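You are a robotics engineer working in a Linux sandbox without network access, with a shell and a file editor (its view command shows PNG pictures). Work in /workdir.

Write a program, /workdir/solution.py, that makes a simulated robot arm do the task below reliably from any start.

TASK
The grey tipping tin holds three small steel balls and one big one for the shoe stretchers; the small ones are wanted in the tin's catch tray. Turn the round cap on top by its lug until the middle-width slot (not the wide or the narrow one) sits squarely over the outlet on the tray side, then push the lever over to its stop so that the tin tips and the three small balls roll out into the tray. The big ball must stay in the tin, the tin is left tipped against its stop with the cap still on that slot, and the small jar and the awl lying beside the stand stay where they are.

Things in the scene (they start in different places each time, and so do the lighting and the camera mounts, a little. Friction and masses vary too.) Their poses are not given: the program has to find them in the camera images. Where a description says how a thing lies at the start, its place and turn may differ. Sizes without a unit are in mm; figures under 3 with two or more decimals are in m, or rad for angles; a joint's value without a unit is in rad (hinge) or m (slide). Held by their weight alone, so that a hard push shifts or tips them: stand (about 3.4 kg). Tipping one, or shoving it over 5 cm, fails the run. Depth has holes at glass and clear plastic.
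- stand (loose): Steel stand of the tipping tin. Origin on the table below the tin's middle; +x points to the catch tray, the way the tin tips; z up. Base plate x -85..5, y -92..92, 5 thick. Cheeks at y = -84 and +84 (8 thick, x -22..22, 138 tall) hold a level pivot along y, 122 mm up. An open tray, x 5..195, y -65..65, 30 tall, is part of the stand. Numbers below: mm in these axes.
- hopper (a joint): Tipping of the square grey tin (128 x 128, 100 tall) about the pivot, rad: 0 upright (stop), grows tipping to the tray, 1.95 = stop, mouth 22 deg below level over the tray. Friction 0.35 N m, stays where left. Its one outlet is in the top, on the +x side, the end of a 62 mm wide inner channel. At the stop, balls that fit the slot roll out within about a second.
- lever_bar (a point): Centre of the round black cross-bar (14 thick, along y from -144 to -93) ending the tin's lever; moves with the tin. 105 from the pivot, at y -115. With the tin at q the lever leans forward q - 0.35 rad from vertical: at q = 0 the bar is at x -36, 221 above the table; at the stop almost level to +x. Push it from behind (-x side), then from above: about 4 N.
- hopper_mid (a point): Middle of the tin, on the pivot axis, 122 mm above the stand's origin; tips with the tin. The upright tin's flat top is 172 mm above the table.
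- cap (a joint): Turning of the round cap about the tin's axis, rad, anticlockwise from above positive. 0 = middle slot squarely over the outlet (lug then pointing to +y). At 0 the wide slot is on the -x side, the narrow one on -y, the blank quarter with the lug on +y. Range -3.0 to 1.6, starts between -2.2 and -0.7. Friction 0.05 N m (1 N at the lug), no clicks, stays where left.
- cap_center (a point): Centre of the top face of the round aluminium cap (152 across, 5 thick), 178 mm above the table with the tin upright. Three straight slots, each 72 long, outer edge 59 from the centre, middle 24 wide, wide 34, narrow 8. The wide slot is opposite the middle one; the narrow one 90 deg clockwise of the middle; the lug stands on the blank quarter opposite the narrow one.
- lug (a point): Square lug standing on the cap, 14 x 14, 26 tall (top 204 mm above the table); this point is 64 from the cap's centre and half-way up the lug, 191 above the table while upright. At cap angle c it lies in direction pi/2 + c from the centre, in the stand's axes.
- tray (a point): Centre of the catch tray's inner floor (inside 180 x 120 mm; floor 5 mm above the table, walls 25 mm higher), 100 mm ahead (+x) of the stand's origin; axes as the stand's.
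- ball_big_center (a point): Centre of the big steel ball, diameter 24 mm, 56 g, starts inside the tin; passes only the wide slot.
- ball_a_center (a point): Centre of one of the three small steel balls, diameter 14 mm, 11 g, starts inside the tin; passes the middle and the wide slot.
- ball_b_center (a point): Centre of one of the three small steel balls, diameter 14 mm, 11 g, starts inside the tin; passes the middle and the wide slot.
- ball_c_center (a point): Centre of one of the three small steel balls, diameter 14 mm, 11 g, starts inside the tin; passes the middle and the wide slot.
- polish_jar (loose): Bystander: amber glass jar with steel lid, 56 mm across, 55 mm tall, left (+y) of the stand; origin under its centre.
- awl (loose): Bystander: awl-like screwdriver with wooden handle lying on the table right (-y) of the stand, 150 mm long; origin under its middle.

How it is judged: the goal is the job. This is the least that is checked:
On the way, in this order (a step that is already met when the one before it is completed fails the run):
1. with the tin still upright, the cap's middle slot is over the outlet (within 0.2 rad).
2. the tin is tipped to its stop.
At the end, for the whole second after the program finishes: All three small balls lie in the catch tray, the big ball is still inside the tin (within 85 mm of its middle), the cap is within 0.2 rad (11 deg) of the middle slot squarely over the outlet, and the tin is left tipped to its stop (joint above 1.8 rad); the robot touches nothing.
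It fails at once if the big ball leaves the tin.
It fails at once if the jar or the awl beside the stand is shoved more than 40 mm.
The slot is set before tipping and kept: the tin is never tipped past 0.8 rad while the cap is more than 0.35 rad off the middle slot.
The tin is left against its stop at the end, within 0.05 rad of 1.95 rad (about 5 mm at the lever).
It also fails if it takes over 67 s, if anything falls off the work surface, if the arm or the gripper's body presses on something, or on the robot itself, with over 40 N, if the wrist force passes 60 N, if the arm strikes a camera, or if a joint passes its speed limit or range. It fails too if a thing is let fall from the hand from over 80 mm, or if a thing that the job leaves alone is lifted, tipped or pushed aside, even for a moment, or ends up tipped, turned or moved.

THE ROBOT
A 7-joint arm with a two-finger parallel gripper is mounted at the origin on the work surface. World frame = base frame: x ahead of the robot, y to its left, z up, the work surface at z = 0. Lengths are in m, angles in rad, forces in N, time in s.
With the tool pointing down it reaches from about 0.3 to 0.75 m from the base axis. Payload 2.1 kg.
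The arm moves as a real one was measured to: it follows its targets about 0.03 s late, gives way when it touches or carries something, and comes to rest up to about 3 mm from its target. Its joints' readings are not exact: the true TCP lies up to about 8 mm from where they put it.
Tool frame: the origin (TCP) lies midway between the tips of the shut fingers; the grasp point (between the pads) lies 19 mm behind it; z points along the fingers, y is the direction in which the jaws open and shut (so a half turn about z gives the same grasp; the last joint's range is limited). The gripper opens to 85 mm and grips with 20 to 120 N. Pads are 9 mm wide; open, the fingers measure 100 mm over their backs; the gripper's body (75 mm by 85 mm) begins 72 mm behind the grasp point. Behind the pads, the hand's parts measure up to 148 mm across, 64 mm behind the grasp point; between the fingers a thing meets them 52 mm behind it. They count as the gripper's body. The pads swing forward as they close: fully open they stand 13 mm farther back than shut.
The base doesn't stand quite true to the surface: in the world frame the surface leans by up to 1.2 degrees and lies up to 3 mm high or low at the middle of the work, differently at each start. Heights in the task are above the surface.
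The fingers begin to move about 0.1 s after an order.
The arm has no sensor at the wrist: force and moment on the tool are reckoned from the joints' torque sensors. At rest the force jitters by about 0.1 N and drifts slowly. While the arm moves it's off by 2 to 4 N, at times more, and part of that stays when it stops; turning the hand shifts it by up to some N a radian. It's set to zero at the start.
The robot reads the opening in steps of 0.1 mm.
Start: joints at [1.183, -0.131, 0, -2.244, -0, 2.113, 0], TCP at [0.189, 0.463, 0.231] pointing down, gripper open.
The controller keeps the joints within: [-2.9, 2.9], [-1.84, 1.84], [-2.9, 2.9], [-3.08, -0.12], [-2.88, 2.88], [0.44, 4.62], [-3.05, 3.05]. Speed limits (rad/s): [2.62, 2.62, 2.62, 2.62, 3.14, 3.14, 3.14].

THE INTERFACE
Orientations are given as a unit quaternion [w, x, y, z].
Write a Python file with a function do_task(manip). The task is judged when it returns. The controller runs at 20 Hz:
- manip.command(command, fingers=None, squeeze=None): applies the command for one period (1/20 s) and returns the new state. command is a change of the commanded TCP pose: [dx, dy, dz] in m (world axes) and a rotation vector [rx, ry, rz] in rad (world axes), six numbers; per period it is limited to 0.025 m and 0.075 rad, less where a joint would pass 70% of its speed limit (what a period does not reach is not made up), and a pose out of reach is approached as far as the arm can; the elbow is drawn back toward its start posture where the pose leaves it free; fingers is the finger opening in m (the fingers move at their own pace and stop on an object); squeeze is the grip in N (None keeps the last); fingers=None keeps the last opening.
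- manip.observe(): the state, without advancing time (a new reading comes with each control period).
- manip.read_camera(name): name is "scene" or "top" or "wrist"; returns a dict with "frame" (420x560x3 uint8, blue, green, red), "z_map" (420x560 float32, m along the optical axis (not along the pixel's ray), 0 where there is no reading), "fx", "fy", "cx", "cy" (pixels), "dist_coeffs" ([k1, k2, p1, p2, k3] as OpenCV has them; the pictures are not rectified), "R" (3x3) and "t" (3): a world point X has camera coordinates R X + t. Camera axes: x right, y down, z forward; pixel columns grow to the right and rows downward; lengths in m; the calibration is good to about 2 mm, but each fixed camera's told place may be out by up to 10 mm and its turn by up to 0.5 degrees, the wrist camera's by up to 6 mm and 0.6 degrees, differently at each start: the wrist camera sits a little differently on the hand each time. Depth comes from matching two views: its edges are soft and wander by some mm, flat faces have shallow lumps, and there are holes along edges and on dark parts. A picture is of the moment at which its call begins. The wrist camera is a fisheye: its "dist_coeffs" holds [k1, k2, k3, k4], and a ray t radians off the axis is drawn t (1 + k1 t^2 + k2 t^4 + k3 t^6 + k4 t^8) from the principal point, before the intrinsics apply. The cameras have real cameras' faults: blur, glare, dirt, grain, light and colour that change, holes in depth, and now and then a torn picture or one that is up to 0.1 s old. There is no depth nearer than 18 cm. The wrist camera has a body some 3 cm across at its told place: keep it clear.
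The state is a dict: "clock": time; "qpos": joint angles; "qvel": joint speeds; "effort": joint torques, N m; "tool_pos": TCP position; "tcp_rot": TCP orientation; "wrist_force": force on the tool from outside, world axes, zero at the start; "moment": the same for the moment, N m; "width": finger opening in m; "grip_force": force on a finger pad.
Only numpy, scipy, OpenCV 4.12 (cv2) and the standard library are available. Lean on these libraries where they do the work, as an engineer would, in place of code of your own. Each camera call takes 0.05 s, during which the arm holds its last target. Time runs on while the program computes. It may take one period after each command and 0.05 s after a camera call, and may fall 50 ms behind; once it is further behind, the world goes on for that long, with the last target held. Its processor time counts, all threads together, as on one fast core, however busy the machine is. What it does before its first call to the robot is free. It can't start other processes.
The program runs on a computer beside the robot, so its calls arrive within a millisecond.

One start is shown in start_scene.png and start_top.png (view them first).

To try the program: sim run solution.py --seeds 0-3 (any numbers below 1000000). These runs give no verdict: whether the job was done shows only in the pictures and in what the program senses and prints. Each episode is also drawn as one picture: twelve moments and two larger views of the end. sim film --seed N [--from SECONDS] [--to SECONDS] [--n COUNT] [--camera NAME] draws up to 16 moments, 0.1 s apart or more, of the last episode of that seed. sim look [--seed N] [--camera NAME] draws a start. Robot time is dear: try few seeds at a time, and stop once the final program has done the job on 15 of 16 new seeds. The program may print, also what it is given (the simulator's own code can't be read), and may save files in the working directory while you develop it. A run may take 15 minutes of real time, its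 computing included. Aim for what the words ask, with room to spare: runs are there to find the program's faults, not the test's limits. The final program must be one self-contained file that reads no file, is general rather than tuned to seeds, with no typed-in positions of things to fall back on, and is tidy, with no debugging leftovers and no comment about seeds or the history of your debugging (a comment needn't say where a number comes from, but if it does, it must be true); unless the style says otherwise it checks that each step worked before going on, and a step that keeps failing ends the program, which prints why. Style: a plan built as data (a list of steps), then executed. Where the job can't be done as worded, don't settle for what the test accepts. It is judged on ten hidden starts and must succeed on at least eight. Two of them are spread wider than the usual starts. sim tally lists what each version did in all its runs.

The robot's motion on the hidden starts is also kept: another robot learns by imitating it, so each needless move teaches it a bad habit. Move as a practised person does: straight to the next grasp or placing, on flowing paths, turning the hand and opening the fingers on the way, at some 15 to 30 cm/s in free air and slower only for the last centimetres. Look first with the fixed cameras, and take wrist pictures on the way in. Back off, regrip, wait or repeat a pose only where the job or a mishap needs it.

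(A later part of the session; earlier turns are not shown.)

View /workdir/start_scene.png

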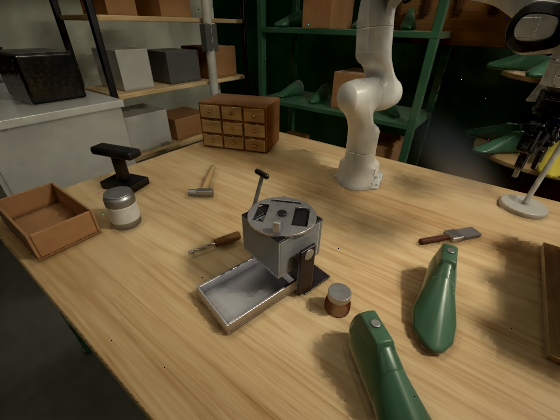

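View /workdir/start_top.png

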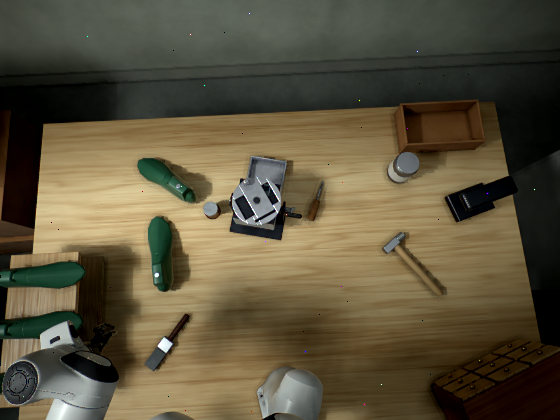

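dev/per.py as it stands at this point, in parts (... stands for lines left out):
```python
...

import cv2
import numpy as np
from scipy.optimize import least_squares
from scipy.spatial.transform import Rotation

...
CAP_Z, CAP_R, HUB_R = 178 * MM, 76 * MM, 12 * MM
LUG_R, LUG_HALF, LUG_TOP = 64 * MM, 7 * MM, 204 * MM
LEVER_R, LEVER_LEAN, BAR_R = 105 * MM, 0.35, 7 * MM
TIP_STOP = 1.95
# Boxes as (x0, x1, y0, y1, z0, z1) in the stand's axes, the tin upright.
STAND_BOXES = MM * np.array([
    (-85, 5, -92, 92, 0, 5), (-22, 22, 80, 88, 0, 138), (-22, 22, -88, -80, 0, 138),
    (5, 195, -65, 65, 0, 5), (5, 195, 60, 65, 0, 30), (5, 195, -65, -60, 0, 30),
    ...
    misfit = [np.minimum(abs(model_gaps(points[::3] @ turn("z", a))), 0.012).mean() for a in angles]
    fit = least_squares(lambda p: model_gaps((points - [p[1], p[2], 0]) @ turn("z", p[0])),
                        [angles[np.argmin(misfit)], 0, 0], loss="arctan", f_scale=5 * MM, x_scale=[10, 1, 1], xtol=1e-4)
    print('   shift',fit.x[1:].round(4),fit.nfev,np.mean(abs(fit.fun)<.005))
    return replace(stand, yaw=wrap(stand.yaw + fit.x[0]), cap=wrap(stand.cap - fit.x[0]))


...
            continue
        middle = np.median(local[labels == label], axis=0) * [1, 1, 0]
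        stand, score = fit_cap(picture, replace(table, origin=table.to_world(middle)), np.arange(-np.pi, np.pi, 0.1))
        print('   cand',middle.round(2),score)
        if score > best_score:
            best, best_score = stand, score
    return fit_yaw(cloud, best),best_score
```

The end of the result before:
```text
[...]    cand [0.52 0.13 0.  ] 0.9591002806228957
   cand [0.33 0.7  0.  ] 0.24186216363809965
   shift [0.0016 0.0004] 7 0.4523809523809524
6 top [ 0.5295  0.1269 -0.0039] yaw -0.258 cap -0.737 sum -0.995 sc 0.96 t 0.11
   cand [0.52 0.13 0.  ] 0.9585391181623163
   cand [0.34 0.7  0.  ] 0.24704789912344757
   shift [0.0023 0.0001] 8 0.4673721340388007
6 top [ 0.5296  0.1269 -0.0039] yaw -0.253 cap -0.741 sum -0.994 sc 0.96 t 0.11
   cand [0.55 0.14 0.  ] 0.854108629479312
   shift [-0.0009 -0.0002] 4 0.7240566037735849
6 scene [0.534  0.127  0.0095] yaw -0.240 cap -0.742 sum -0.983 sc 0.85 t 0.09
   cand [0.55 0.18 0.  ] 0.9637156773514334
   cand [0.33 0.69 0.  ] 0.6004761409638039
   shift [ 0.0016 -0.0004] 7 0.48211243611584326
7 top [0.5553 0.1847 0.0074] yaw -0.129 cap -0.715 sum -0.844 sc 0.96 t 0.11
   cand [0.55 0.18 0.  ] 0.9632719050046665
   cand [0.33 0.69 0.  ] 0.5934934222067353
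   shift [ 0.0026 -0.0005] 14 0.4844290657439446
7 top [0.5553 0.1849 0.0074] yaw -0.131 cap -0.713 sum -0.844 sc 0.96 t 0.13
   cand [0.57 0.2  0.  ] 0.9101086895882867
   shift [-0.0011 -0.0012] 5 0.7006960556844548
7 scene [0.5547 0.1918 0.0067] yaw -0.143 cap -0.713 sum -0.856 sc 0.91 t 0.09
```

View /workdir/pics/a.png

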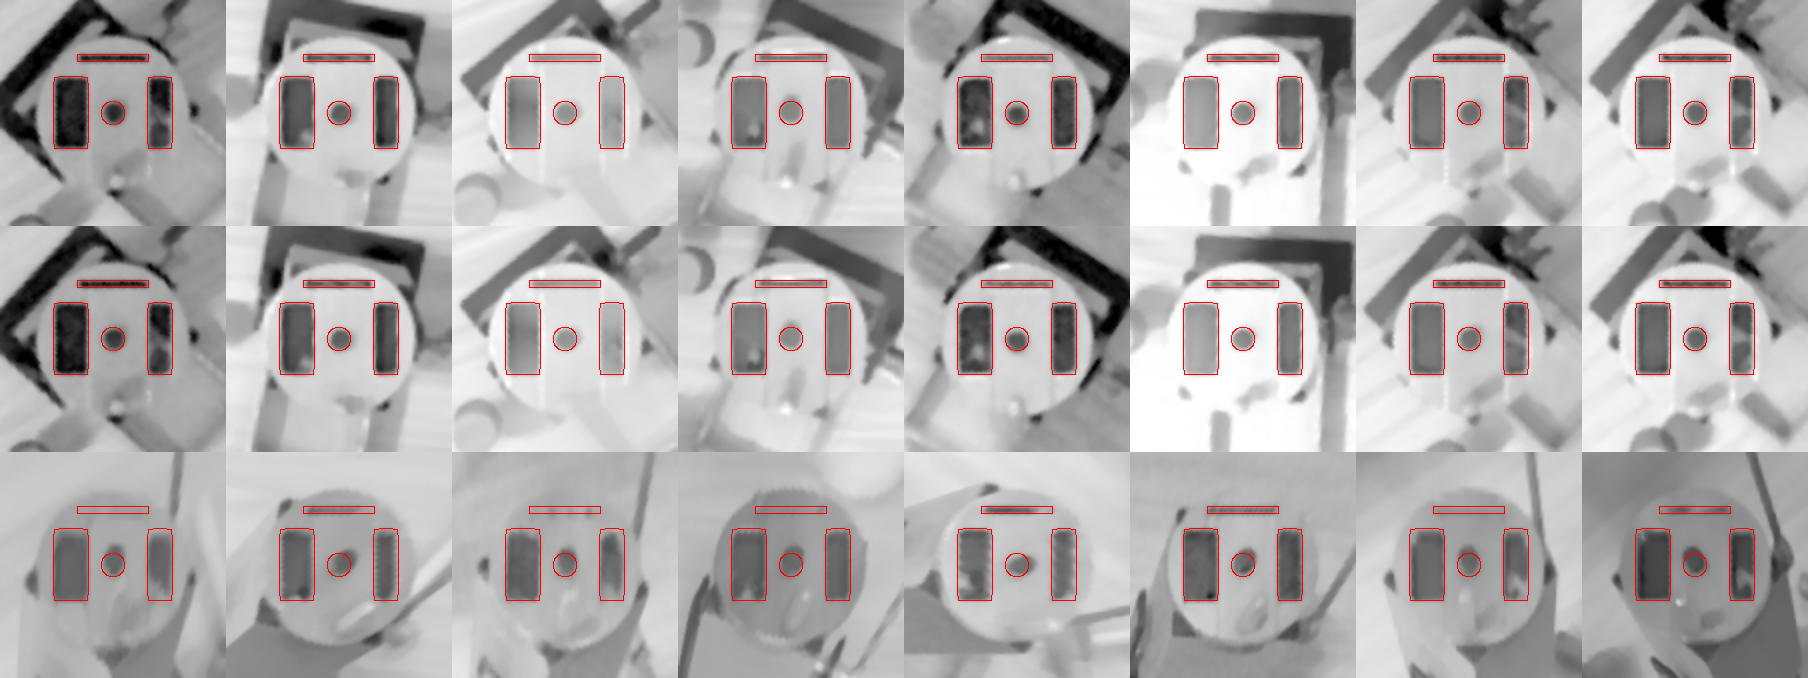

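```bash
cd /workdir; python3 - <<'E'
s=open('dev/per.py').read()
s=s.replace("    print('   shift',fit.x[1:].round(4),fit.nfev,np.mean(abs(fit.fun)<.005))\n","").replace("        print('   cand',middle.round(2),score)\n","")
s=s.replace("    return fit_yaw(cloud, best),best_score\n","    return fit_yaw(cloud, best) if best_score > GOOD_MATCH else None\n")
s=s.replace("from scipy.optimize","from scipy.interpolate import BSpline\nfrom scipy.optimize")
s=s.replace("TIP_STOP = 1.95\n","TIP_STOP = 1.95\nGOOD_MATCH = 0.72\n")
s+='''

# ---------------------------------------------------------------- motion
PERIOD = 0.05
ACCELERATION = 0.7
TURN_LENGTH = 0.075     # path length that a radian of hand turn counts for
FAST, STEADY, SLOW = 0.27, 0.11, 0.05


def timed_path(knots):
    """A pose (x, y, z, heading) per period on the smooth curve guided by knots (x, y, z, heading, speed)."""
    knots = np.array(knots, float)
    degree = min(2, len(knots) - 1)
    breaks = np.r_[[0] * degree, np.linspace(0, 1, len(knots) - degree + 1), [1] * degree]
    curve = BSpline(breaks, knots, degree)(np.linspace(0, 1, 300))
    steps = np.diff(curve[:, :4], axis=0)
    length = np.maximum(np.linalg.norm(steps[:, :3], axis=1), abs(steps[:, 3]) * TURN_LENGTH) + 1e-9
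    bend = np.linalg.norm(np.diff(steps[:, :3] / length[:, None], axis=0), axis=1) / length[1:]
    limit = np.minimum(curve[1:-1, 4], np.sqrt(ACCELERATION / (bend + 1e-6)))
    limit = np.minimum(limit, 1.25 * length[1:] / (abs(steps[1:, 3]) + 1e-9))
    squared = np.r_[0, limit ** 2, 0]
    gain = 2 * ACCELERATION * np.r_[0, np.cumsum(length)]
    rising = np.minimum.accumulate(squared - gain) + gain
    falling = np.minimum.accumulate((squared + gain)[::-1])[::-1] - gain
    speed = np.sqrt(np.maximum(np.minimum(rising, falling), 0))
    clock = np.r_[0, np.cumsum(2 * length / (speed[1:] + speed[:-1]))]
    ticks = np.linspace(0, clock[-1], int(np.ceil(clock[-1] / PERIOD)) + 1)[1:]
    return np.column_stack([np.interp(ticks, clock, column) for column in curve[:, :4].T])


class Hand:
    """Steers the downward-pointing hand by poses (x, y, z, heading) in the stand's axes."""

    def __init__(self, manip):
        self.manip = manip
        self.state = manip.observe()
        self.position = np.array(self.state["tool_pos"], float)
        self.rotation = Rotation.from_quat(self.state["tcp_rot"], scalar_first=True)
        self.stand = None
        self.pose = None
        self.carry = np.zeros(3)

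    def use(self, stand):
        """Steer by a new estimate of the stand; the change is blended into the motion."""
        if self.stand is None:
            x_axis = self.rotation.as_matrix()[:, 0]
            self.pose = np.append(stand.to_local(self.position), np.arctan2(x_axis[1], x_axis[0]) - stand.yaw)
        else:
            self.carry += self.stand.to_world(self.pose[:3]) - stand.to_world(self.pose[:3])
        self.stand = stand

    def step(self, pose, fingers=None):
        self.carry -= np.clip(0.3 * self.carry, -3 * MM, 3 * MM)
        position = self.stand.to_world(pose[:3]) + self.carry
        rotation = Rotation.from_matrix(self.stand.axes @ turn("z", pose[3]) @ turn("x", np.pi))
        change = np.r_[position - self.position, (rotation * self.rotation.inv()).as_rotvec()]
        self.state = self.manip.command(change, fingers=fingers, squeeze=20)
        self.position, self.rotation, self.pose = position, rotation, np.array(pose)

    def path(self, *knots):
        return timed_path([(*self.pose, knots[0][4]), *knots])

    def picture(self, name):
        return Picture(self.manip.read_camera(name))


def at_lug(cap, height, speed):
    bearing = np.pi / 2 + cap
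    return (LUG_R * np.cos(bearing), LUG_R * np.sin(bearing), height, bearing, speed)


def do_task(manip):
    hand = Hand(manip)
    a, b = [find_stand(hand.picture(n)) for n in ("top", "scene")]
    print(a.origin, a.yaw, a.cap, b.origin, b.yaw, b.cap)
    hand.use(replace(a, origin=(a.origin + b.origin) / 2, yaw=(a.yaw + b.yaw) / 2, cap=(a.cap + b.cap) / 2))

    def look(tag):
        s, score = fit_cap(hand.picture("wrist"), hand.stand, np.array([-0.1, 0, 0.1]))
        print(tag, round(hand.state["clock"], 2), hand.pose.round(3), s.origin.round(4), round(s.cap, 3), round(score, 2))
        if score > GOOD_MATCH:
            hand.use(s)
    cap = hand.stand.cap
    over = at_lug(cap, 0.29, FAST)
    mid = (hand.pose + over[:4]) / 2
    path = hand.path((*mid[:2], 0.29, mid[3], FAST), over, at_lug(cap, 0.23, SLOW), at_lug(cap, 0.189, SLOW))
    for i, p in enumerate(path):
        hand.step(p, 0.036)
        if len(path) - i in (34, 27, 21, 16, 1):
            look("in")
    path = hand.path(*[at_lug(c, 0.189, STEADY) for c in np.linspace(cap, 0.015, 16)[1:]])
    for i, p in enumerate(path):
        hand.step(p, 0.016)
        if len(path) - i in (12, 1):
            hand.stand = replace(hand.stand, cap=p[3] - np.pi / 2)
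            keep = hand.stand, hand.carry.copy()
            look("turn")
            if len(path) - i > 1:
                hand.stand, hand.carry = keep
    h = np.pi / 2
    y = -0.131
    knots = [(0, LUG_R, 0.215, h, STEADY), (0, LUG_R, 0.24, h, FAST), (-0.08, -0.06, 0.24, h, FAST), (-0.085, y, 0.211, h, FAST), (-0.06, y, 0.211, h, SLOW),
             (-0.03, y, 0.211, h, STEADY), (0.03, y, 0.211, h, STEADY)]
    for th in np.linspace(0.66, 1.5, 8):
        knots.append((LEVER_R * np.sin(th) - 0.003, y, PIVOT_Z + LEVER_R * np.cos(th) + BAR_R, h, 0.08))
    for p in hand.path(*knots):
        hand.step(p, 0.03 if p[1] > 0.03 else 0.006)
    for i in range(22):
        hand.step(hand.pose + [0, 0, -0.001, 0])
        if hand.state["wrist_force"][2] > 14:
            break
    print("stop", hand.pose, hand.state["wrist_force"])
    for i, p in enumerate(hand.path((0.103, y, 0.27, h, FAST), (0.12, -0.02, 0.28, h, FAST))):
        hand.step(p)
        if i % 6 == 5:
            hand.picture("wrist")
    for i in range(3):
        for n in ("top", "scene", "wrist"):
            hand.picture(n)
        for j in range(5):
            hand.step(hand.pose)
'''
open('solution.py','w').write(s)
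E
cat > dev/hook.py <<'E'

_task=do_task
def do_task(manip):
    import pickle
    log={'cmd':[],'pics':[],'s0':manip.observe()}
    hands=[]
    _init=Hand.__init__
    def init(self,m): _init(self,m); hands.append(self)
    Hand.__init__=init
    class M:
        def observe(s): return manip.observe()
        def command(s,c,**k):
            st=manip.command(c,**k); h=hands[0]
            log['cmd'].append((np.array(c),k,st,h.pose.copy(),dict(vars(h.stand)))); return st
        def read_camera(s,n):
            st=manip.observe(); r=manip.read_camera(n); log['pics'].append((n,st,r,dict(vars(hands[0].stand)) if hands[0].stand else None)); return r
    try: _task(M())
    finally:
        Hand.__init__=_init
        for n in('scene','top','wrist'): log['end_'+n]=manip.read_camera(n)
        t=log['pics'][0][2]['t']; name='%04d'%(abs(t[0]+t[1]+t[2])*1e6%1e4)
        pickle.dump(log,open('data/run_%s.pkl'%name,'wb')); print('log',name)
E
cat > dev/go.sh <<'E'
cd /workdir; cat solution.py dev/hook.py > dev/rec.py; sim run dev/rec.py --seeds $1
E
bash dev/go.sh 1; ls pics
```

```text
seed 1: ran (14.88 s, 0.23 s of it while the program computed)
  peaks (forces smoothed over 0.04 s; joint_speed as a share of its limit): {'wrist_N': 9.78, 'joint_speed': 0.41}
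  printed:
    [ 0.46024604  0.20094311 -0.0041519 ] 0.3719025803415872 -2.0113216597556933 [ 0.46912722  0.18473042 -0.00623286] 0.37133129085728633 -2.00271982763324
    in 1.73 [-0.004  0.08   0.29  -0.087] [ 0.4709  0.1797 -0.0038] -2.009 0.9
    in 2.13 [ 0.042  0.001  0.284 -0.346] [ 0.47    0.1786 -0.0036] -2.014 0.92
    in 2.48 [ 0.058 -0.027  0.258 -0.436] [ 0.4692  0.1784 -0.0034] -2.012 0.91
    in 2.78 [ 0.058 -0.027  0.231 -0.436] [ 0.469   0.1784 -0.0032] -2.016 0.92
    in 3.58 [ 0.058 -0.027  0.189 -0.436] [ 0.4691  0.1787 -0.0031] -2.01 0.9
    turn 4.88 [0.034 0.054 0.189 1.001] [ 0.4697  0.1847 -0.0037] -0.705 0.94
    turn 5.48 [-1.000e-03  6.400e-02  1.890e-01  1.586e+00] [ 0.4675  0.1868 -0.0038] -0.043 0.96
    stop [ 0.10173697 -0.131       0.11442741  1.57079633] [2.46921887 2.79983943 3.54948696]
    log 2559
seed 1 drawn, picture: /workdir/pics/film_9_1.png
1 run
a.png
b.png
c.png
film_9_1.png
```

View /workdir/pics/film_9_1.png

```bash
cd /workdir; cat > dev/an.py <<'E'
import pickle,sys;sys.path.insert(0,'.')
from solution import *
L=pickle.load(open('data/run_%s.pkl'%sys.argv[1],'rb'))
t0=float(sys.argv[2]) if len(sys.argv)>2 else 0; t1=float(sys.argv[3]) if len(sys.argv)>3 else 99
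np.set_printoptions(suppress=True,linewidth=200)
pos=L['s0']['tool_pos'].copy()
for c,k,st,pose,sd in L['cmd']:
    pos+=c[:3];s=Stand(**sd)
    if t0<=st['clock']<=t1: print('%.2f'%st['clock'],(s.to_local(pos)*1e3).round(1),'err',((st['tool_pos']-pos)@s.axes*1e3).round(1),'F',(st['wrist_force']@s.axes).round(1),'w %.1f'%(st['width']*1e3),'v %.0f'%(np.linalg.norm(c[:3])*2e3))
ims=[p[2]['frame'] for p in L['pics'] if p[0]=='wrist']
ims=[i[40:340,130:430] for i in ims]
while len(ims)%5: ims.append(ims[0]*0)
cv2.imwrite('pics/a.png',np.vstack([np.hstack(ims[i:i+5]) for i in range(0,len(ims),5)]))
E
python3 dev/an.py 2559
```

View /workdir/pics/a.png

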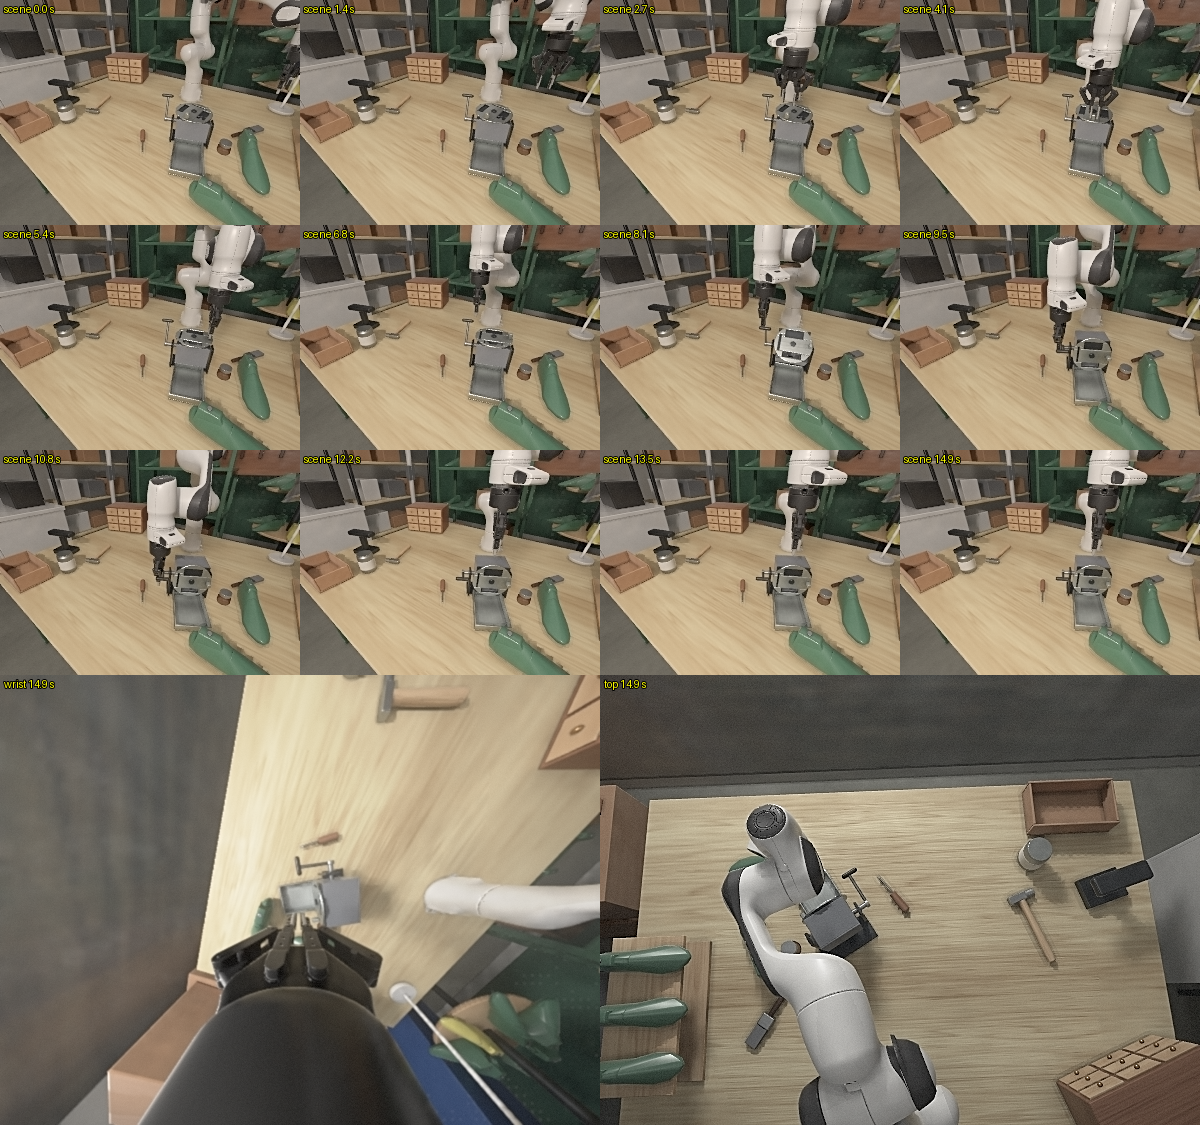

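```text
0.38 [-161.7  352.6  229.1] err [-0.9  1.6 -0.5] F [-1.2  1.  -0.9] w 85.4 v 4
0.43 [-160.7  350.9  229.6] err [-1.2  2.7 -0.9] F [-0.6  2.2 -0.2] w 85.4 v 4
0.48 [-158.8  347.6  230.7] err [-0.3  3.4 -1.4] F [ 1.3  2.1 -0.4] w 79.5 v 8
0.53 [-156.   342.7  232.2] err [ 0.6  4.2 -1.9] F [-0.6  1.2 -0. ] w 72.0 v 12
0.58 [-152.2  336.2  234.3] err [ 0.2  5.4 -2.4] F [ 0.7  1.4 -1.5] w 64.5 v 16
0.63 [-147.6  328.3  236.8] err [-0.9  6.6 -2.7] F [ 0.4  2.7 -0.7] w 57.0 v 19
0.68 [-142.2  318.9  239.7] err [-2.   7.7 -2.6] F [-0.7  2.4 -1.3] w 49.5 v 23
0.73 [-135.9  308.1  242.9] err [-2.4  8.3 -2.3] F [-2.7  3.3 -1.2] w 42.0 v 26
0.78 [-129.4  296.8  246.3] err [-2.1  7.7 -1.9] F [-0.7  3.3 -0.3] w 36.5 v 27
0.83 [-122.9  285.6  249.6] err [-1.4  6.4 -1.5] F [0.7 0.8 0.1] w 36.0 v 27
0.88 [-116.4  274.3  252.8] err [-0.9  5.3 -1.3] F [-0.2  1.9 -0.6] w 36.0 v 27
0.93 [-109.8  263.   255.9] err [-1.   4.9 -1.5] F [-1.6  1.7 -0.9] w 36.0 v 27
0.98 [-103.3  251.7  259. ] err [-1.5  5.1 -1.9] F [-1.2  1.1  0.9] w 36.0 v 27
1.03 [-96.8 240.4 262. ] err [-2.   5.6 -2.3] F [-1.5  0.3  1.3] w 36.0 v 27
1.08 [-90.2 229.  264.9] err [-2.3  6.  -2.4] F [-1.3  1.1  0.3] w 36.0 v 27
1.13 [-83.6 217.7 267.7] err [-2.2  6.2 -2.3] F [-0.7  1.8  0.6] w 36.0 v 27
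1.18 [-77.  206.3 270.4] err [-2.1  5.9 -2.1] F [-1.6  2.5  0.3] w 36.0 v 27
1.23 [-70.4 194.9 273. ] err [-2.1  5.5 -1.8] F [-1.9  2.4 -0.4] w 36.0 v 27
1.28 [-63.8 183.5 275.5] err [-2.5  5.2 -1.4] F [-1.8  1.5  0.5] w 36.0 v 27
1.33 [-57.2 172.  277.8] err [-3.  5. -1.] F [-2.5 -0.3  1.1] w 36.0 v 27
1.38 [-50.6 160.6 280. ] err [-3.4  5.  -0.7] F [-2.   1.5  1.1] w 36.0 v 27
1.43 [-43.9 149.1 282.1] err [-3.7  5.1 -0.7] F [-3.2  2.8 -0.3] w 36.0 v 27
1.48 [-37.3 137.6 283.9] err [-3.6  5.3 -0.8] F [-2.9  1.2  1.9] w 36.0 v 27
1.53 [-30.6 126.1 285.6] err [-3.5  5.4 -1. ] F [-1.7  3.2  0.1] w 36.0 v 27
1.58 [-23.9 114.5 287.1] err [-3.4  5.3 -1.1] F [-2.7  2.1 -1.1] w 36.0 v 27
1.63 [-17.2 103.  288.3] err [-3.3  5.2 -1. ] F [-3.5  2.   0.5] w 36.0 v 27
1.68 [-10.5  91.4 289.2] err [-3.3  4.9 -0.8] F [-3.7  1.8 -1. ] w 36.0 v 27
1.73 [ -3.8  79.8 289.8] err [-3.4  4.5 -0.5] F [-3.7  3.2  0.8] w 36.0 v 27
1.83 [  2.5  79.2 288.8] err [-2.2  3.8 -0.8] F [-6.2  3.7 -0.6] w 36.0 v 34
1.88 [  9.4  64.3 289.1] err [-5.  11.1 -0.9] F [-4.5  5.6  0.6] w 36.0 v 33
1.93 [ 16.1  50.4 288.9] err [-5.6 12.  -0.3] F [-3.8  5.7 -0.2] w 36.0 v 31
1.98 [ 22.8  37.3 288.4] err [-4.9  8.   0.4] F [-4.3  2.6  1.4] w 36.0 v 29
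2.03 [ 29.4  24.9 287.4] err [-4.1  3.   0.8] F [-2.9  1.9  0.1] w 36.0 v 28
2.08 [ 35.8  13.1 285.8] err [-3.7  0.   1. ] F [-4.3  1.3 -1.1] w 36.0 v 27
2.13 [ 41.9   2.  283.5] err [-3.7 -0.2  1.1] F [-5.3  1.6 -0.1] w 36.0 v 26
2.23 [ 48.1  -7.1 280.4] err [-1.4  0.6 -0.5] F [-3.6  2.6 -0.3] w 36.0 v 23
2.28 [ 52.2 -14.9 276.9] err [-3.1  6.4  1.4] F [-5.8  6.3  0.2] w 36.0 v 19
2.33 [ 55.2 -20.7 272.7] err [-3.1  6.6  3.3] F [-4.9  4.9  0.7] w 36.0 v 15
2.38 [ 57.  -24.4 268.3] err [-2.2  2.7  4. ] F [-3.8  4.9  0.4] w 36.0 v 12
2.43 [ 58.  -26.3 263.7] err [-1.3 -2.   3.5] F [-4.8  2.2  0.8] w 36.0 v 10
2.48 [ 58.2 -26.8 258.4] err [-0.3 -5.   3. ] F [-4.6  0.7  0.3] w 36.0 v 11
2.58 [ 58.7 -27.  251.6] err [ 0.7 -1.9  1.3] F [-3.7  2.4 -0.1] w 36.0 v 13
2.63 [ 58.5 -27.  245.5] err [0.6 1.1 4.3] F [-4.   4.3  1.2] w 36.0 v 12
2.68 [ 58.3 -27.  240.2] err [-0.   2.5  5.2] F [-4.8  3.6  0.7] w 36.0 v 11
2.73 [ 58.2 -27.  235.4] err [-0.8  1.8  4.3] F [-5.5  4.7 -0.5] w 36.0 v 10
2.78 [ 58.2 -27.  231.1] err [-1.2  0.1  2.7] F [-4.9  4.  -0.4] w 36.0 v 9
2.88 [ 58.2 -27.  227. ] err [-0.4 -1.6 -0.6] F [-5.   2.3  0.1] w 36.0 v 8
2.93 [ 58.2 -27.  223.3] err [ 0.  -1.   1.7] F [-5.5  2.9  0.8] w 36.0 v 7
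2.98 [ 58.1 -27.  219.9] err [-0.1 -0.   3.4] F [-5.5  3.1  1.5] w 36.0 v 7
3.03 [ 58.1 -27.  216.6] err [-0.5  0.5  3.9] F [-3.8  3.1  1.9] w 36.0 v 6
3.08 [ 58.1 -27.  213.6] err [-0.8  0.4  3.2] F [-5.4  3.6  1.5] w 36.0 v 6
3.13 [ 58.  -27.  210.6] err [-0.9 -0.1  2.1] F [-3.9  3.5  0.5] w 36.0 v 6
3.18 [ 58.  -27.  207.8] err [-0.7 -0.5  1.2] F [-4.4  2.8  0.2] w 36.0 v 6
3.23 [ 58. -27. 205.] err [-0.4 -0.6  0.9] F [-3.9  2.3  0.2] w 36.0 v 5
3.28 [ 58.  -27.  202.4] err [-0.3 -0.4  1.1] F [-4.   2.6  0.4] w 36.0 v 5
3.33 [ 58.  -27.  199.8] err [-0.3 -0.2  1.6] F [-5.4  3.3  0.6] w 36.0 v 5
3.38 [ 58.  -27.  197.2] err [-0.4 -0.   2.1] F [-5.4  3.5  1.3] w 36.0 v 5
3.43 [ 58.  -27.  194.7] err [-0.5 -0.   2.3] F [-4.4  3.5  1.3] w 36.0 v 5
3.48 [ 58.  -27.  192.2] err [-0.6 -0.1  2.2] F [-3.7  3.3  1.2] w 36.0 v 5
3.53 [ 58.  -27.  189.9] err [-0.6 -0.3  1.8] F [-2.2  3.6 -0.7] w 36.0 v 5
3.58 [ 58. -27. 189.] err [-0.5 -0.3  0.3] F [-2.6  3.9 -0.6] w 36.0 v 2
3.68 [ 58.2 -26.5 189. ] err [-0.4 -0.8 -1.3] F [-3.6  2.9 -1.4] w 36.0 v 2
3.73 [ 58.9 -24.5 189. ] err [-0.6 -1.7 -0.9] F [-3.2  2.1 -1.6] w 36.0 v 4
3.78 [ 60.1 -21.2 189. ] err [-0.9 -2.5 -0.2] F [-4.1  2.2 -1.3] w 30.0 v 7
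3.83 [ 61.4 -17.5 189. ] err [-1.  -2.1  0.4] F [-5.6 -1.2 -0.9] w 22.6 v 8
3.88 [ 62.3 -13.7 189. ] err [-0.8 -1.9  0.7] F [-4.6  0.5  1.2] w 16.5 v 8
3.93 [ 63.1  -9.9 189. ] err [-0.3 -1.4  0.6] F [-1.8  0.1  1.7] w 16.0 v 8
3.98 [ 63.6  -6.  189. ] err [ 0.2 -1.1  0.4] F [-4.4  0.2  0.8] w 16.0 v 8
4.03 [ 63.8  -2.1 189. ] err [ 0.5 -1.1  0.2] F [-3.2  1.8 -0.1] w 16.0 v 8
4.08 [ 63.8   1.7 189. ] err [ 0.7 -1.4  0.2] F [-1.2  0.9 -2.1] w 16.0 v 8
4.13 [ 63.6   5.6 189. ] err [ 1.  -1.7  0.1] F [-1.7 -2.   0.3] w 16.0 v 8
4.18 [ 63.1   9.5 189. ] err [ 1.5 -1.8  0. ] F [-2.  -1.6  0.9] w 16.0 v 8
4.23 [ 62.5  13.3 189. ] err [ 1.9 -1.8 -0.2] F [-1.9 -1.3 -0.3] w 16.0 v 8
4.28 [ 61.5  17.1 189. ] err [ 2.4 -1.5 -0.3] F [-2.4  0.8  0.8] w 16.0 v 8
4.33 [ 60.4  20.8 189. ] err [ 2.7 -1.4 -0.4] F [-2.  -0.3 -0. ] w 16.0 v 8
4.38 [ 59.   24.4 189. ] err [ 2.9 -1.2 -0.3] F [-0.3  0.7 -2.1] w 16.0 v 8
4.43 [ 57.4  28.  189. ] err [ 3.1 -1.  -0.2] F [ 0.4 -1.6 -2. ] w 16.0 v 8
4.48 [ 55.6  31.4 189. ] err [ 3.4 -0.9 -0.2] F [ 1.6 -1.8 -1. ] w 16.0 v 8
4.53 [ 53.6  34.7 189. ] err [ 3.6 -0.8 -0.2] F [ 1.3 -0.3 -1.6] w 16.0 v 8
4.58 [ 51.4  37.9 189. ] err [ 3.6 -0.7 -0.1] F [ 1.4 -0.2 -0.1] w 16.0 v 8
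4.63 [ 49.  41. 189.] err [ 3.7 -0.6 -0.1] F [ 1.6 -0.8  0.2] w 16.0 v 8
4.68 [ 46.4  43.9 189. ] err [ 3.7 -0.4  0. ] F [ 1.6  0.5 -1.1] w 16.0 v 8
4.73 [ 43.7  46.6 189. ] err [ 3.9 -0.3  0.1] F [ 3.5  0.5 -0.7] w 16.0 v 8
4.78 [ 40.7  49.2 189. ] err [ 4.  -0.1  0.1] F [ 3.5  0.5 -0.3] w 16.0 v 8
4.83 [ 37.7  51.6 189. ] err [4.2 0.  0.1] F [3.9 0.5 1.1] w 16.0 v 8
4.88 [ 34.5  53.8 189. ] err [4.3 0.1 0.1] F [ 3.7 -0.1  0.9] w 16.0 v 8
4.98 [ 31.1  55.7 189. ] err [3.1 0.1 0.4] F [ 2.7 -0.9 -0. ] w 16.0 v 8
5.03 [ 27.7  57.5 189. ] err [ 4.6 -0.8  0.4] F [4.9 0.8 1.7] w 16.0 v 8
5.08 [ 24.1  59.1 189. ] err [ 5.4 -0.8  0.3] F [4.8 1.9 0.7] w 16.0 v 8
5.13 [ 20.5  60.5 189. ] err [ 5.5 -0.3  0.3] F [6.4 1.9 1. ] w 16.0 v 8
5.18 [ 16.8  61.6 189. ] err [5.1 0.4 0.3] F [4.6 2.9 0.6] w 16.0 v 8
5.23 [ 13.   62.5 189. ] err [4.7 0.9 0.3] F [6.  4.8 0. ] w 16.0 v 8
5.28 [  9.2  63.2 189. ] err [4.4 1.1 0.4] F [ 5.3  3.2 -0.8] w 16.0 v 8
5.33 [  5.3  63.6 189. ] err [4.3 1.  0.4] F [5.2 4.  0.2] w 16.0 v 8
5.38 [  1.9  63.8 189. ] err [4.1 0.8 0.5] F [5.4 3.5 0. ] w 16.0 v 7
5.43 [ -0.2  64.  189. ] err [2.9 0.5 0.5] F [3.5 2.7 0.1] w 16.0 v 4
5.48 [ -1.  64. 189.] err [1.4 0.2 0.6] F [ 4.   3.4 -0.1] w 16.0 v 2
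5.58 [ -1.9  58.3 191. ] err [ 0.2 -2.1 -0.4] F [ 3.9  2.3 -0.2] w 16.0 v 6
5.63 [ -1.5  60.  192.9] err [ 0.4 -2.9 -1.7] F [ 2.7  2.  -0.3] w 16.0 v 5
5.68 [ -1.2  61.2 197. ] err [ 1.  -2.3 -4.1] F [ 3.   3.  -0.7] w 21.9 v 9
5.73 [ -0.9  62.  202.4] err [ 1.7 -1.  -6.2] F [ 3.3  3.4 -0.5] w 29.0 v 11
5.78 [ -0.6  62.6 208.3] err [ 2.3  0.  -6.7] F [ 3.3  1.9 -1.6] w 30.0 v 12
5.83 [ -0.3  63.  214.7] err [ 2.6  0.3 -5.9] F [ 4.4  3.7 -1.6] w 30.0 v 13
5.88 [ -0.2  63.3 221.1] err [ 2.6  0.2 -4.4] F [ 3.4  4.1 -1.1] w 30.0 v 13
5.93 [ -0.1  63.5 225.9] err [ 2.2  0.1 -1.6] F [3.6 4.5 0.4] w 30.0 v 10
5.98 [ -0.2  63.4 229. ] err [1.8 0.3 1. ] F [1.  3.5 0.6] w 30.0 v 6
6.03 [ -1.4  61.7 231.6] err [2.2 1.9 1.7] F [3.4 3.2 1.2] w 30.0 v 7
6.08 [ -3.8  58.  234. ] err [3.4 4.3 0.5] F [4.8 4.2 0.8] w 30.0 v 10
6.13 [ -7.3  52.6 235.9] err [ 5.   6.4 -1.1] F [ 4.2  5.8 -1.3] w 30.0 v 13
6.18 [-11.8  45.7 237.4] err [ 6.5  7.3 -2. ] F [ 3.9  5.2 -1.4] w 30.0 v 17
6.23 [-17.3  37.2 238.5] err [ 7.5  7.2 -1.9] F [ 5.1  5.7 -0.4] w 30.0 v 20
6.28 [-23.7  27.2 239.3] err [ 7.9  6.8 -0.9] F [ 3.6  5.6 -1.7] w 30.0 v 24
6.33 [-30.8  16.2 239.8] err [7.8 6.5 0.4] F [4.2 4.1 0.1] w 30.0 v 26
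6.38 [-38.    5.1 240. ] err [7.  5.9 1.4] F [3.5 3.1 1.4] w 24.1 v 27
6.43 [-45.2  -6.2 239.9] err [6.  5.5 1.8] F [ 4.8  4.2 -0.7] w 16.6 v 27
6.48 [-52.1 -17.6 239.6] err [4.9 5.5 1.8] F [ 5.3  1.9 -0.6] w 9.1 v 27
6.53 [-58.7 -29.2 239. ] err [4.1 5.9 1.6] F [ 4.7  4.  -0.2] w 6.0 v 27
6.58 [-64.8 -41.  237.9] err [3.8 6.4 1.6] F [4.  4.  0.4] w 6.0 v 27
6.63 [-70.4 -53.  236.4] err [3.7 6.7 1.9] F [5.5 4.  0.8] w 6.0 v 27
6.68 [-75.4 -65.2 234.3] err [3.3 6.8 2.3] F [3.1 4.4 0.4] w 6.0 v 27
6.73 [-79.3 -77.6 231.4] err [2.4 6.7 3. ] F [3.7 3.4 0. ] w 6.0 v 27
6.78 [-81.8 -89.2 227.9] err [0.9 5.9 3.6] F [4.1 4.  1. ] w 6.0 v 25
6.83 [-82.8 -99.9 223.7] err [-0.8  4.8  4.2] F [3.1 4.6 0.3] w 6.0 v 23
6.88 [ -82.9 -109.4  219.8] err [-1.9  3.9  4. ] F [3.3 2.8 0. ] w 6.0 v 21
6.93 [ -82.2 -117.3  216.6] err [-2.4  3.   2.9] F [4.9 2.3 0.8] w 6.0 v 17
6.98 [ -80.8 -123.6  214. ] err [-2.5  2.2  1.3] F [4.4 2.3 0.9] w 6.0 v 14
7.03 [ -78.6 -127.9  212.3] err [-2.6  1.1 -0.3] F [ 3.3  1.5 -1.5] w 6.0 v 10
7.08 [ -75.9 -130.2  211.3] err [-2.4 -0.3 -1.3] F [ 2.4  1.4 -1.3] w 6.0 v 7
7.13 [ -72.4 -131.   211. ] err [-2.5 -1.3 -1.5] F [1.6 2.2 0.2] w 6.0 v 7
7.18 [ -67.3 -131.   211. ] err [-3.4 -1.4 -0.9] F [ 1.4  2.8 -1.2] w 6.0 v 10
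7.23 [ -62.1 -131.   211. ] err [-3.5 -0.6  0.2] F [2.4 2.2 0.3] w 6.0 v 10
7.28 [ -57.8 -131.   211. ] err [-2.2  0.3  1. ] F [2.  3.2 0.6] w 6.0 v 9
7.33 [ -54. -131.  211.] err [-2.4  0.5  0.9] F [-2.9  4.1  6.5] w 6.0 v 8
7.38 [ -50.3 -131.   211. ] err [-4.4  0.4  1.3] F [-5.2  3.1  8.4] w 6.0 v 7
7.43 [ -46.6 -131.   211. ] err [-5.4  0.4  2.4] F [-4.7  4.3  5. ] w 6.0 v 7
7.48 [ -42.6 -131.   211. ] err [-5.7  0.4  3.4] F [-4.5  4.7  7.4] w 6.0 v 8
7.53 [ -38.3 -131.   211. ] err [-6.1  0.3  3.9] F [-4.1  4.   6.7] w 6.0 v 9
7.58 [ -33.6 -131.   211. ] err [-6.4  0.1  3.7] F [-2.9  3.3  6.4] w 6.0 v 9
7.63 [ -28.8 -131.   211. ] err [-6.5  0.   2.9] F [-0.6  1.7  4.7] w 6.0 v 10
7.68 [ -23.7 -131.   211. ] err [-6.3 -0.1  1.9] F [-0.8  2.2  4.7] w 6.0 v 10
7.73 [ -18.5 -131.   211. ] err [-5.7 -0.2  1.3] F [-1.5  3.1  9.8] w 6.0 v 10
7.78 [ -13.2 -131.   211. ] err [-4.8 -0.3  1.6] F [-0.1  1.7  4.3] w 6.0 v 11
7.83 [  -7.8 -131.   211. ] err [-4.5 -0.4  1.5] F [-0.9  2.8  3.3] w 6.0 v 11
7.88 [  -2.4 -131.   211. ] err [-4.6 -0.5  1.2] F [-0.2  1.3  2.4] w 6.0 v 11
7.93 [   3.1 -131.   211. ] err [-4.9 -0.6  0.7] F [-0.8  1.1  1.6] w 6.0 v 11
7.98 [   8.5 -131.   211. ] err [-5.3 -0.7  0. ] F [0.5 0.6 1.8] w 6.0 v 11
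8.03 [  13.9 -131.   211. ] err [-5.8 -0.8 -0.9] F [-0.9  1.9  0. ] w 6.0 v 11
8.08 [  19.3 -131.   211.1] err [-6.4 -0.8 -2. ] F [-1.4  2.6 -2. ] w 6.0 v 11
8.13 [  24.6 -131.   211.1] err [-7.1 -0.9 -3.3] F [-1.   2.1 -3.4] w 6.0 v 11
8.18 [  29.8 -131.   211.2] err [-7.7 -1.1 -4.4] F [-1.8  1.3 -4.7] w 6.0 v 10
8.23 [  35.  -131.   211.2] err [-7.7 -1.2 -5.1] F [-1.8  3.4 -5.9] w 6.0 v 10
8.28 [  40.  -131.   211.3] err [-7.  -1.1 -4.9] F [-2.9  1.4 -3.8] w 6.0 v 10
8.33 [  44.8 -131.   211.4] err [-6.3 -0.9 -4. ] F [-0.5  0.9 -4. ] w 6.0 v 10
8.38 [  49.4 -131.   211.5] err [-6.  -0.8 -3.1] F [-1.4  2.5 -3.4] w 6.0 v 9
8.43 [  53.9 -131.   211.4] err [-6.1 -0.7 -2.5] F [-1.6  2.4 -5.5] w 6.0 v 9
8.48 [  58.1 -131.   210.9] err [-6.1 -0.8 -2.2] F [-1.3  2.4 -2.1] w 6.0 v 8
8.53 [  62.  -131.   209.9] err [-5.9 -0.8 -1.7] F [-2.3  3.1 -2.6] w 6.0 v 8
8.58 [  65.6 -131.   208.2] err [-5.5 -0.6 -1. ] F [-1.9  2.6 -2. ] w 6.0 v 8
8.63 [  68.5 -131.   205.6] err [-5.  -0.2  0. ] F [-1.6  4.2  0.3] w 6.0 v 8
8.68 [  71.4 -131.   202.8] err [-4.8  0.3  0.9] F [-0.9  2.9  1.2] w 6.0 v 8
8.73 [  74.1 -131.   200. ] err [-4.4  0.7  1.8] F [0.1 4.  1.4] w 6.0 v 8
8.78 [  76.7 -131.   197. ] err [-3.9  1.1  2.5] F [1.2 6.  2.7] w 6.0 v 8
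8.83 [  79.2 -131.   194. ] err [-3.4  1.3  3.1] F [-0.4  4.3  3.6] w 6.0 v 8
8.88 [  81.6 -131.   190.8] err [-3.1  1.1  3.3] F [0.4 3.9 4.1] w 6.0 v 8
8.93 [  83.9 -131.   187.6] err [-3.   0.6  3.2] F [0.5 3.5 2.2] w 6.0 v 8
8.98 [  86.1 -131.   184.3] err [-3.   0.1  2.9] F [1.1 4.1 1.9] w 6.0 v 8
9.03 [  88.1 -131.   180.9] err [-2.9 -0.2  2.7] F [1.3 2.9 2.1] w 6.0 v 8
9.08 [  90.  -131.   177.4] err [-2.8 -0.3  2.7] F [2.3 1.1 2.8] w 6.0 v 8
9.13 [  91.7 -131.   173.9] err [-2.6 -0.3  2.8] F [1.  1.6 4.6] w 6.0 v 8
9.18 [  93.4 -131.   170.2] err [-1.8 -0.1  3.4] F [2.7 2.6 4.6] w 6.0 v 8
9.23 [  94.8 -131.   166.6] err [-1.2  0.2  4.1] F [3.3 3.4 4.7] w 6.0 v 8
9.28 [  96.2 -131.   162.9] err [-0.6  0.4  4.6] F [3.1 5.3 4.6] w 6.0 v 8
9.33 [  97.4 -131.   159.1] err [0.1 0.5 5.1] F [4.  5.  5.6] w 6.0 v 8
9.38 [  98.5 -131.   155.3] err [0.4 0.5 5.2] F [3.4 3.8 4.6] w 6.0 v 8
9.43 [  99.3 -131.   151.4] err [0.1 0.4 4.8] F [2.5 2.3 3.7] w 6.0 v 8
9.48 [ 100.1 -131.   147.5] err [-0.5  0.   4.2] F [3.  1.3 3.3] w 6.0 v 8
9.53 [ 100.7 -131.   143.6] err [-0.8 -0.3  3.7] F [2.2 3.7 3.9] w 6.0 v 8
9.58 [ 101.3 -131.   139.8] err [-0.6 -0.5  3.5] F [2.4 4.3 4.1] w 6.0 v 8
9.63 [ 101.6 -131.   137.4] err [-0.2 -0.5  2.4] F [1.8 3.  4. ] w 6.0 v 5
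9.68 [ 101.7 -131.   136.4] err [ 0.1 -0.4  0.6] F [4.5 2.6 1.1] w 6.0 v 2
9.73 [ 101.7 -131.   135.4] err [ 0.4 -0.2 -0.2] F [3.7 3.5 2.2] w 6.0 v 2
9.78 [ 101.7 -131.   134.4] err [ 0.6 -0.1  0. ] F [2.3 3.5 2.4] w 6.0 v 2
9.83 [ 101.7 -131.   133.4] err [ 0.6 -0.1  1. ] F [2.3 3.4 2.8] w 6.0 v 2
9.88 [ 101.7 -131.   132.4] err [ 0.5 -0.1  1.8] F [2.1 3.5 2.7] w 6.0 v 2
9.93 [ 101.7 -131.   131.4] err [ 0.3 -0.1  2.4] F [1.8 3.4 2.6] w 6.0 v 2
9.98 [ 101.7 -131.   130.4] err [ 0.  -0.   2.4] F [1.6 2.8 1.6] w 6.0 v 2
10.03 [ 101.7 -131.   129.4] err [-0.1  0.   2.2] F [2.2 2.6 2.2] w 6.0 v 2
10.08 [ 101.7 -131.   128.4] err [-0.1  0.1  1.8] F [2.8 2.1 2.5] w 6.0 v 2
10.13 [ 101.7 -131.   127.4] err [-0.1  0.1  1.6] F [2.6 2.  3. ] w 6.0 v 2
10.18 [ 101.7 -131.   126.4] err [-0.1  0.2  1.6] F [3.5 1.8 3.1] w 6.0 v 2
10.23 [ 101.7 -131.   125.4] err [-0.1  0.2  1.8] F [2.9 1.6 2.3] w 6.0 v 2
10.28 [ 101.7 -131.   124.4] err [-0.1  0.2  2.1] F [2.7 1.6 2.7] w 6.0 v 2
10.33 [ 101.7 -131.   123.4] err [-0.1  0.2  2.3] F [2.7 2.  2.6] w 6.0 v 2
10.38 [ 101.7 -131.   122.4] err [-0.2  0.2  2.3] F [2.6 2.  3.2] w 6.0 v 2
10.43 [ 101.7 -131.   121.4] err [-0.2  0.2  2.2] F [2.6 2.1 3.7] w 6.0 v 2
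10.48 [ 101.7 -131.   120.4] err [-0.2  0.2  2.2] F [3.5 2.6 4.5] w 6.0 v 2
10.53 [ 101.7 -131.   119.4] err [-0.2  0.2  2.3] F [3.1 3.4 3.7] w 6.0 v 2
10.58 [ 101.7 -131.   118.4] err [-0.2  0.2  2.4] F [3.3 3.1 3.3] w 6.0 v 2
10.63 [ 101.7 -131.   117.4] err [-0.2  0.2  2.5] F [3.2 2.6 3. ] w 6.0 v 2
10.68 [ 101.7 -131.   116.4] err [-0.2  0.2  2.5] F [2.8 2.3 3. ] w 6.0 v 2
10.73 [ 101.7 -131.   115.4] err [-0.2  0.2  2.5] F [3.3 1.9 3.1] w 6.0 v 2
10.78 [ 101.7 -131.   114.4] err [-0.2  0.2  2.5] F [3.3 1.8 3.6] w 6.0 v 2
10.83 [ 101.7 -131.   115.4] err [-0.1  0.2  0.8] F [3.7 2.1 2.8] w 6.0 v 2
10.88 [ 101.8 -131.   117.8] err [-0.   0.1 -1.6] F [3.7 1.9 1.5] w 6.0 v 5
10.93 [ 101.8 -130.9  121.9] err [ 0.1  0.  -4.7] F [ 3.2  2.  -2.7] w 6.0 v 8
10.98 [ 101.9 -130.8  127.7] err [ 0.4 -0.2 -7.9] F [ 3.3  2.7 -3.2] w 6.0 v 12
11.03 [ 102.  -130.5  135.2] err [ 0.9 -0.4 -9.9] F [ 3.6  3.1 -4.9] w 6.0 v 15
11.08 [ 102.2 -129.9  144.3] err [  1.4  -0.8 -10.4] F [ 3.4  3.1 -3.4] w 6.0 v 18
11.18 [ 102.4 -128.8  155. ] err [ 2.  -0.4 -2.4] F [4.1 2.9 0.8] w 6.0 v 22
11.23 [ 102.8 -127.1  167.4] err [ 1.7 -1.  -6.8] F [ 2.2  1.4 -2.3] w 6.0 v 25
11.28 [ 103.2 -124.7  180.3] err [  1.7  -1.9 -10.2] F [ 3.   0.4 -3.2] w 6.0 v 26
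11.33 [ 103.8 -121.5  193. ] err [  2.1  -2.8 -10.6] F [ 4.5  2.1 -1.3] w 6.0 v 26
11.38 [ 104.5 -117.4  205.5] err [ 2.4 -3.4 -8.5] F [ 5.6  2.7 -0. ] w 6.0 v 26
11.43 [ 105.4 -112.3  217.6] err [ 2.  -3.6 -5.6] F [ 3.1  1.2 -1.3] w 6.0 v 26
11.53 [ 106.5 -106.1  229.1] err [ 0.5 -0.8  1.9] F [3.6 1.5 0.8] w 6.0 v 26
11.58 [107.7 -98.7 239.9] err [-0.3 -4.2 -4.8] F [ 4.3  1.4 -2.3] w 6.0 v 26
11.63 [109.1 -90.1 249.6] err [ 0.4 -6.7 -8.9] F [ 2.8  0.2 -3.4] w 6.0 v 26
11.68 [110.6 -80.5 258. ] err [ 1.6 -7.4 -8.9] F [ 2.9 -0.  -2.7] w 6.0 v 26
11.73 [112.3 -70.  265.1] err [ 2.1 -6.5 -5.7] F [ 5.5  1.3 -2.1] w 6.0 v 26
11.78 [114.  -59.  270.6] err [ 1.6 -4.7 -1.3] F [2.8 1.4 1.2] w 6.0 v 25
11.88 [115.5 -48.9 274.3] err [0.2 2.  3.9] F [4.3 2.7 0.9] w 6.0 v 22
11.93 [116.9 -40.2 276.7] err [-0.8 -2.7  0.9] F [3.6 0.5 0.2] w 6.0 v 18
11.98 [118.  -33.  278.3] err [-0.8 -5.3 -1.3] F [ 3.  -0.1 -0.4] w 6.0 v 15
12.03 [118.9 -27.3 279.2] err [ 0.2 -4.4 -2.1] F [ 3.4 -0.2 -0.5] w 6.0 v 12
12.08 [119.5 -23.3 279.7] err [ 1.2 -1.2 -1.5] F [3.7 2.4 0.3] w 6.0 v 8
12.13 [119.9 -20.8 279.9] err [ 1.4  2.2 -0.5] F [ 4.3  3.6 -0.1] w 6.0 v 5
12.23 [120. -20. 280.] err [1.1 3.6 0.7] F [ 3.8  4.3 -0. ] w 6.0 v 2
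12.43 [120. -20. 280.] err [ 0.9 -0.8  0.2] F [2.7 2.5 1.3] w 6.0 v 0
12.48 [120. -20. 280.] err [ 1.  -0.2  0.2] F [3.2 3.1 1.3] w 6.0 v 0
12.53 [120. -20. 280.] err [1.  0.3 0.1] F [3.3 3.3 1.8] w 6.0 v 0
12.58 [120. -20. 280.] err [1.  0.5 0.1] F [3.3 3.4 1.7] w 6.0 v 0
12.63 [120. -20. 280.] err [1.  0.4 0.1] F [3.2 3.4 2.1] w 6.0 v 0
12.83 [120. -20. 280.] err [1.  0.2 0.1] F [3.1 3.5 2. ] w 6.0 v 0
12.88 [120. -20. 280.] err [1.  0.2 0.1] F [3.1 3.6 2. ] w 6.0 v 0
12.93 [120. -20. 280.] err [1.  0.2 0.1] F [3.2 3.7 2. ] w 6.0 v 0
12.98 [120. -20. 280.] err [1.  0.1 0.1] F [3.3 3.2 1.9] w 6.0 v 0
13.03 [120. -20. 280.] err [1.  0.  0.1] F [3.1 3.1 2.2] w 6.0 v 0
13.23 [120. -20. 280.] err [1.  0.1 0.1] F [2.8 3.2 2.1] w 6.0 v 0
13.28 [120. -20. 280.] err [1.  0.1 0.1] F [3.2 3.3 2.2] w 6.0 v 0
13.33 [120. -20. 280.] err [1.  0.  0.1] F [3.2 3.2 2.2] w 6.0 v 0
13.38 [120. -20. 280.] err [ 1.  -0.   0.1] F [3.2 3.1 2.3] w 6.0 v 0
13.43 [120. -20. 280.] err [ 1.  -0.   0.1] F [3.2 3.2 2.4] w 6.0 v 0
```

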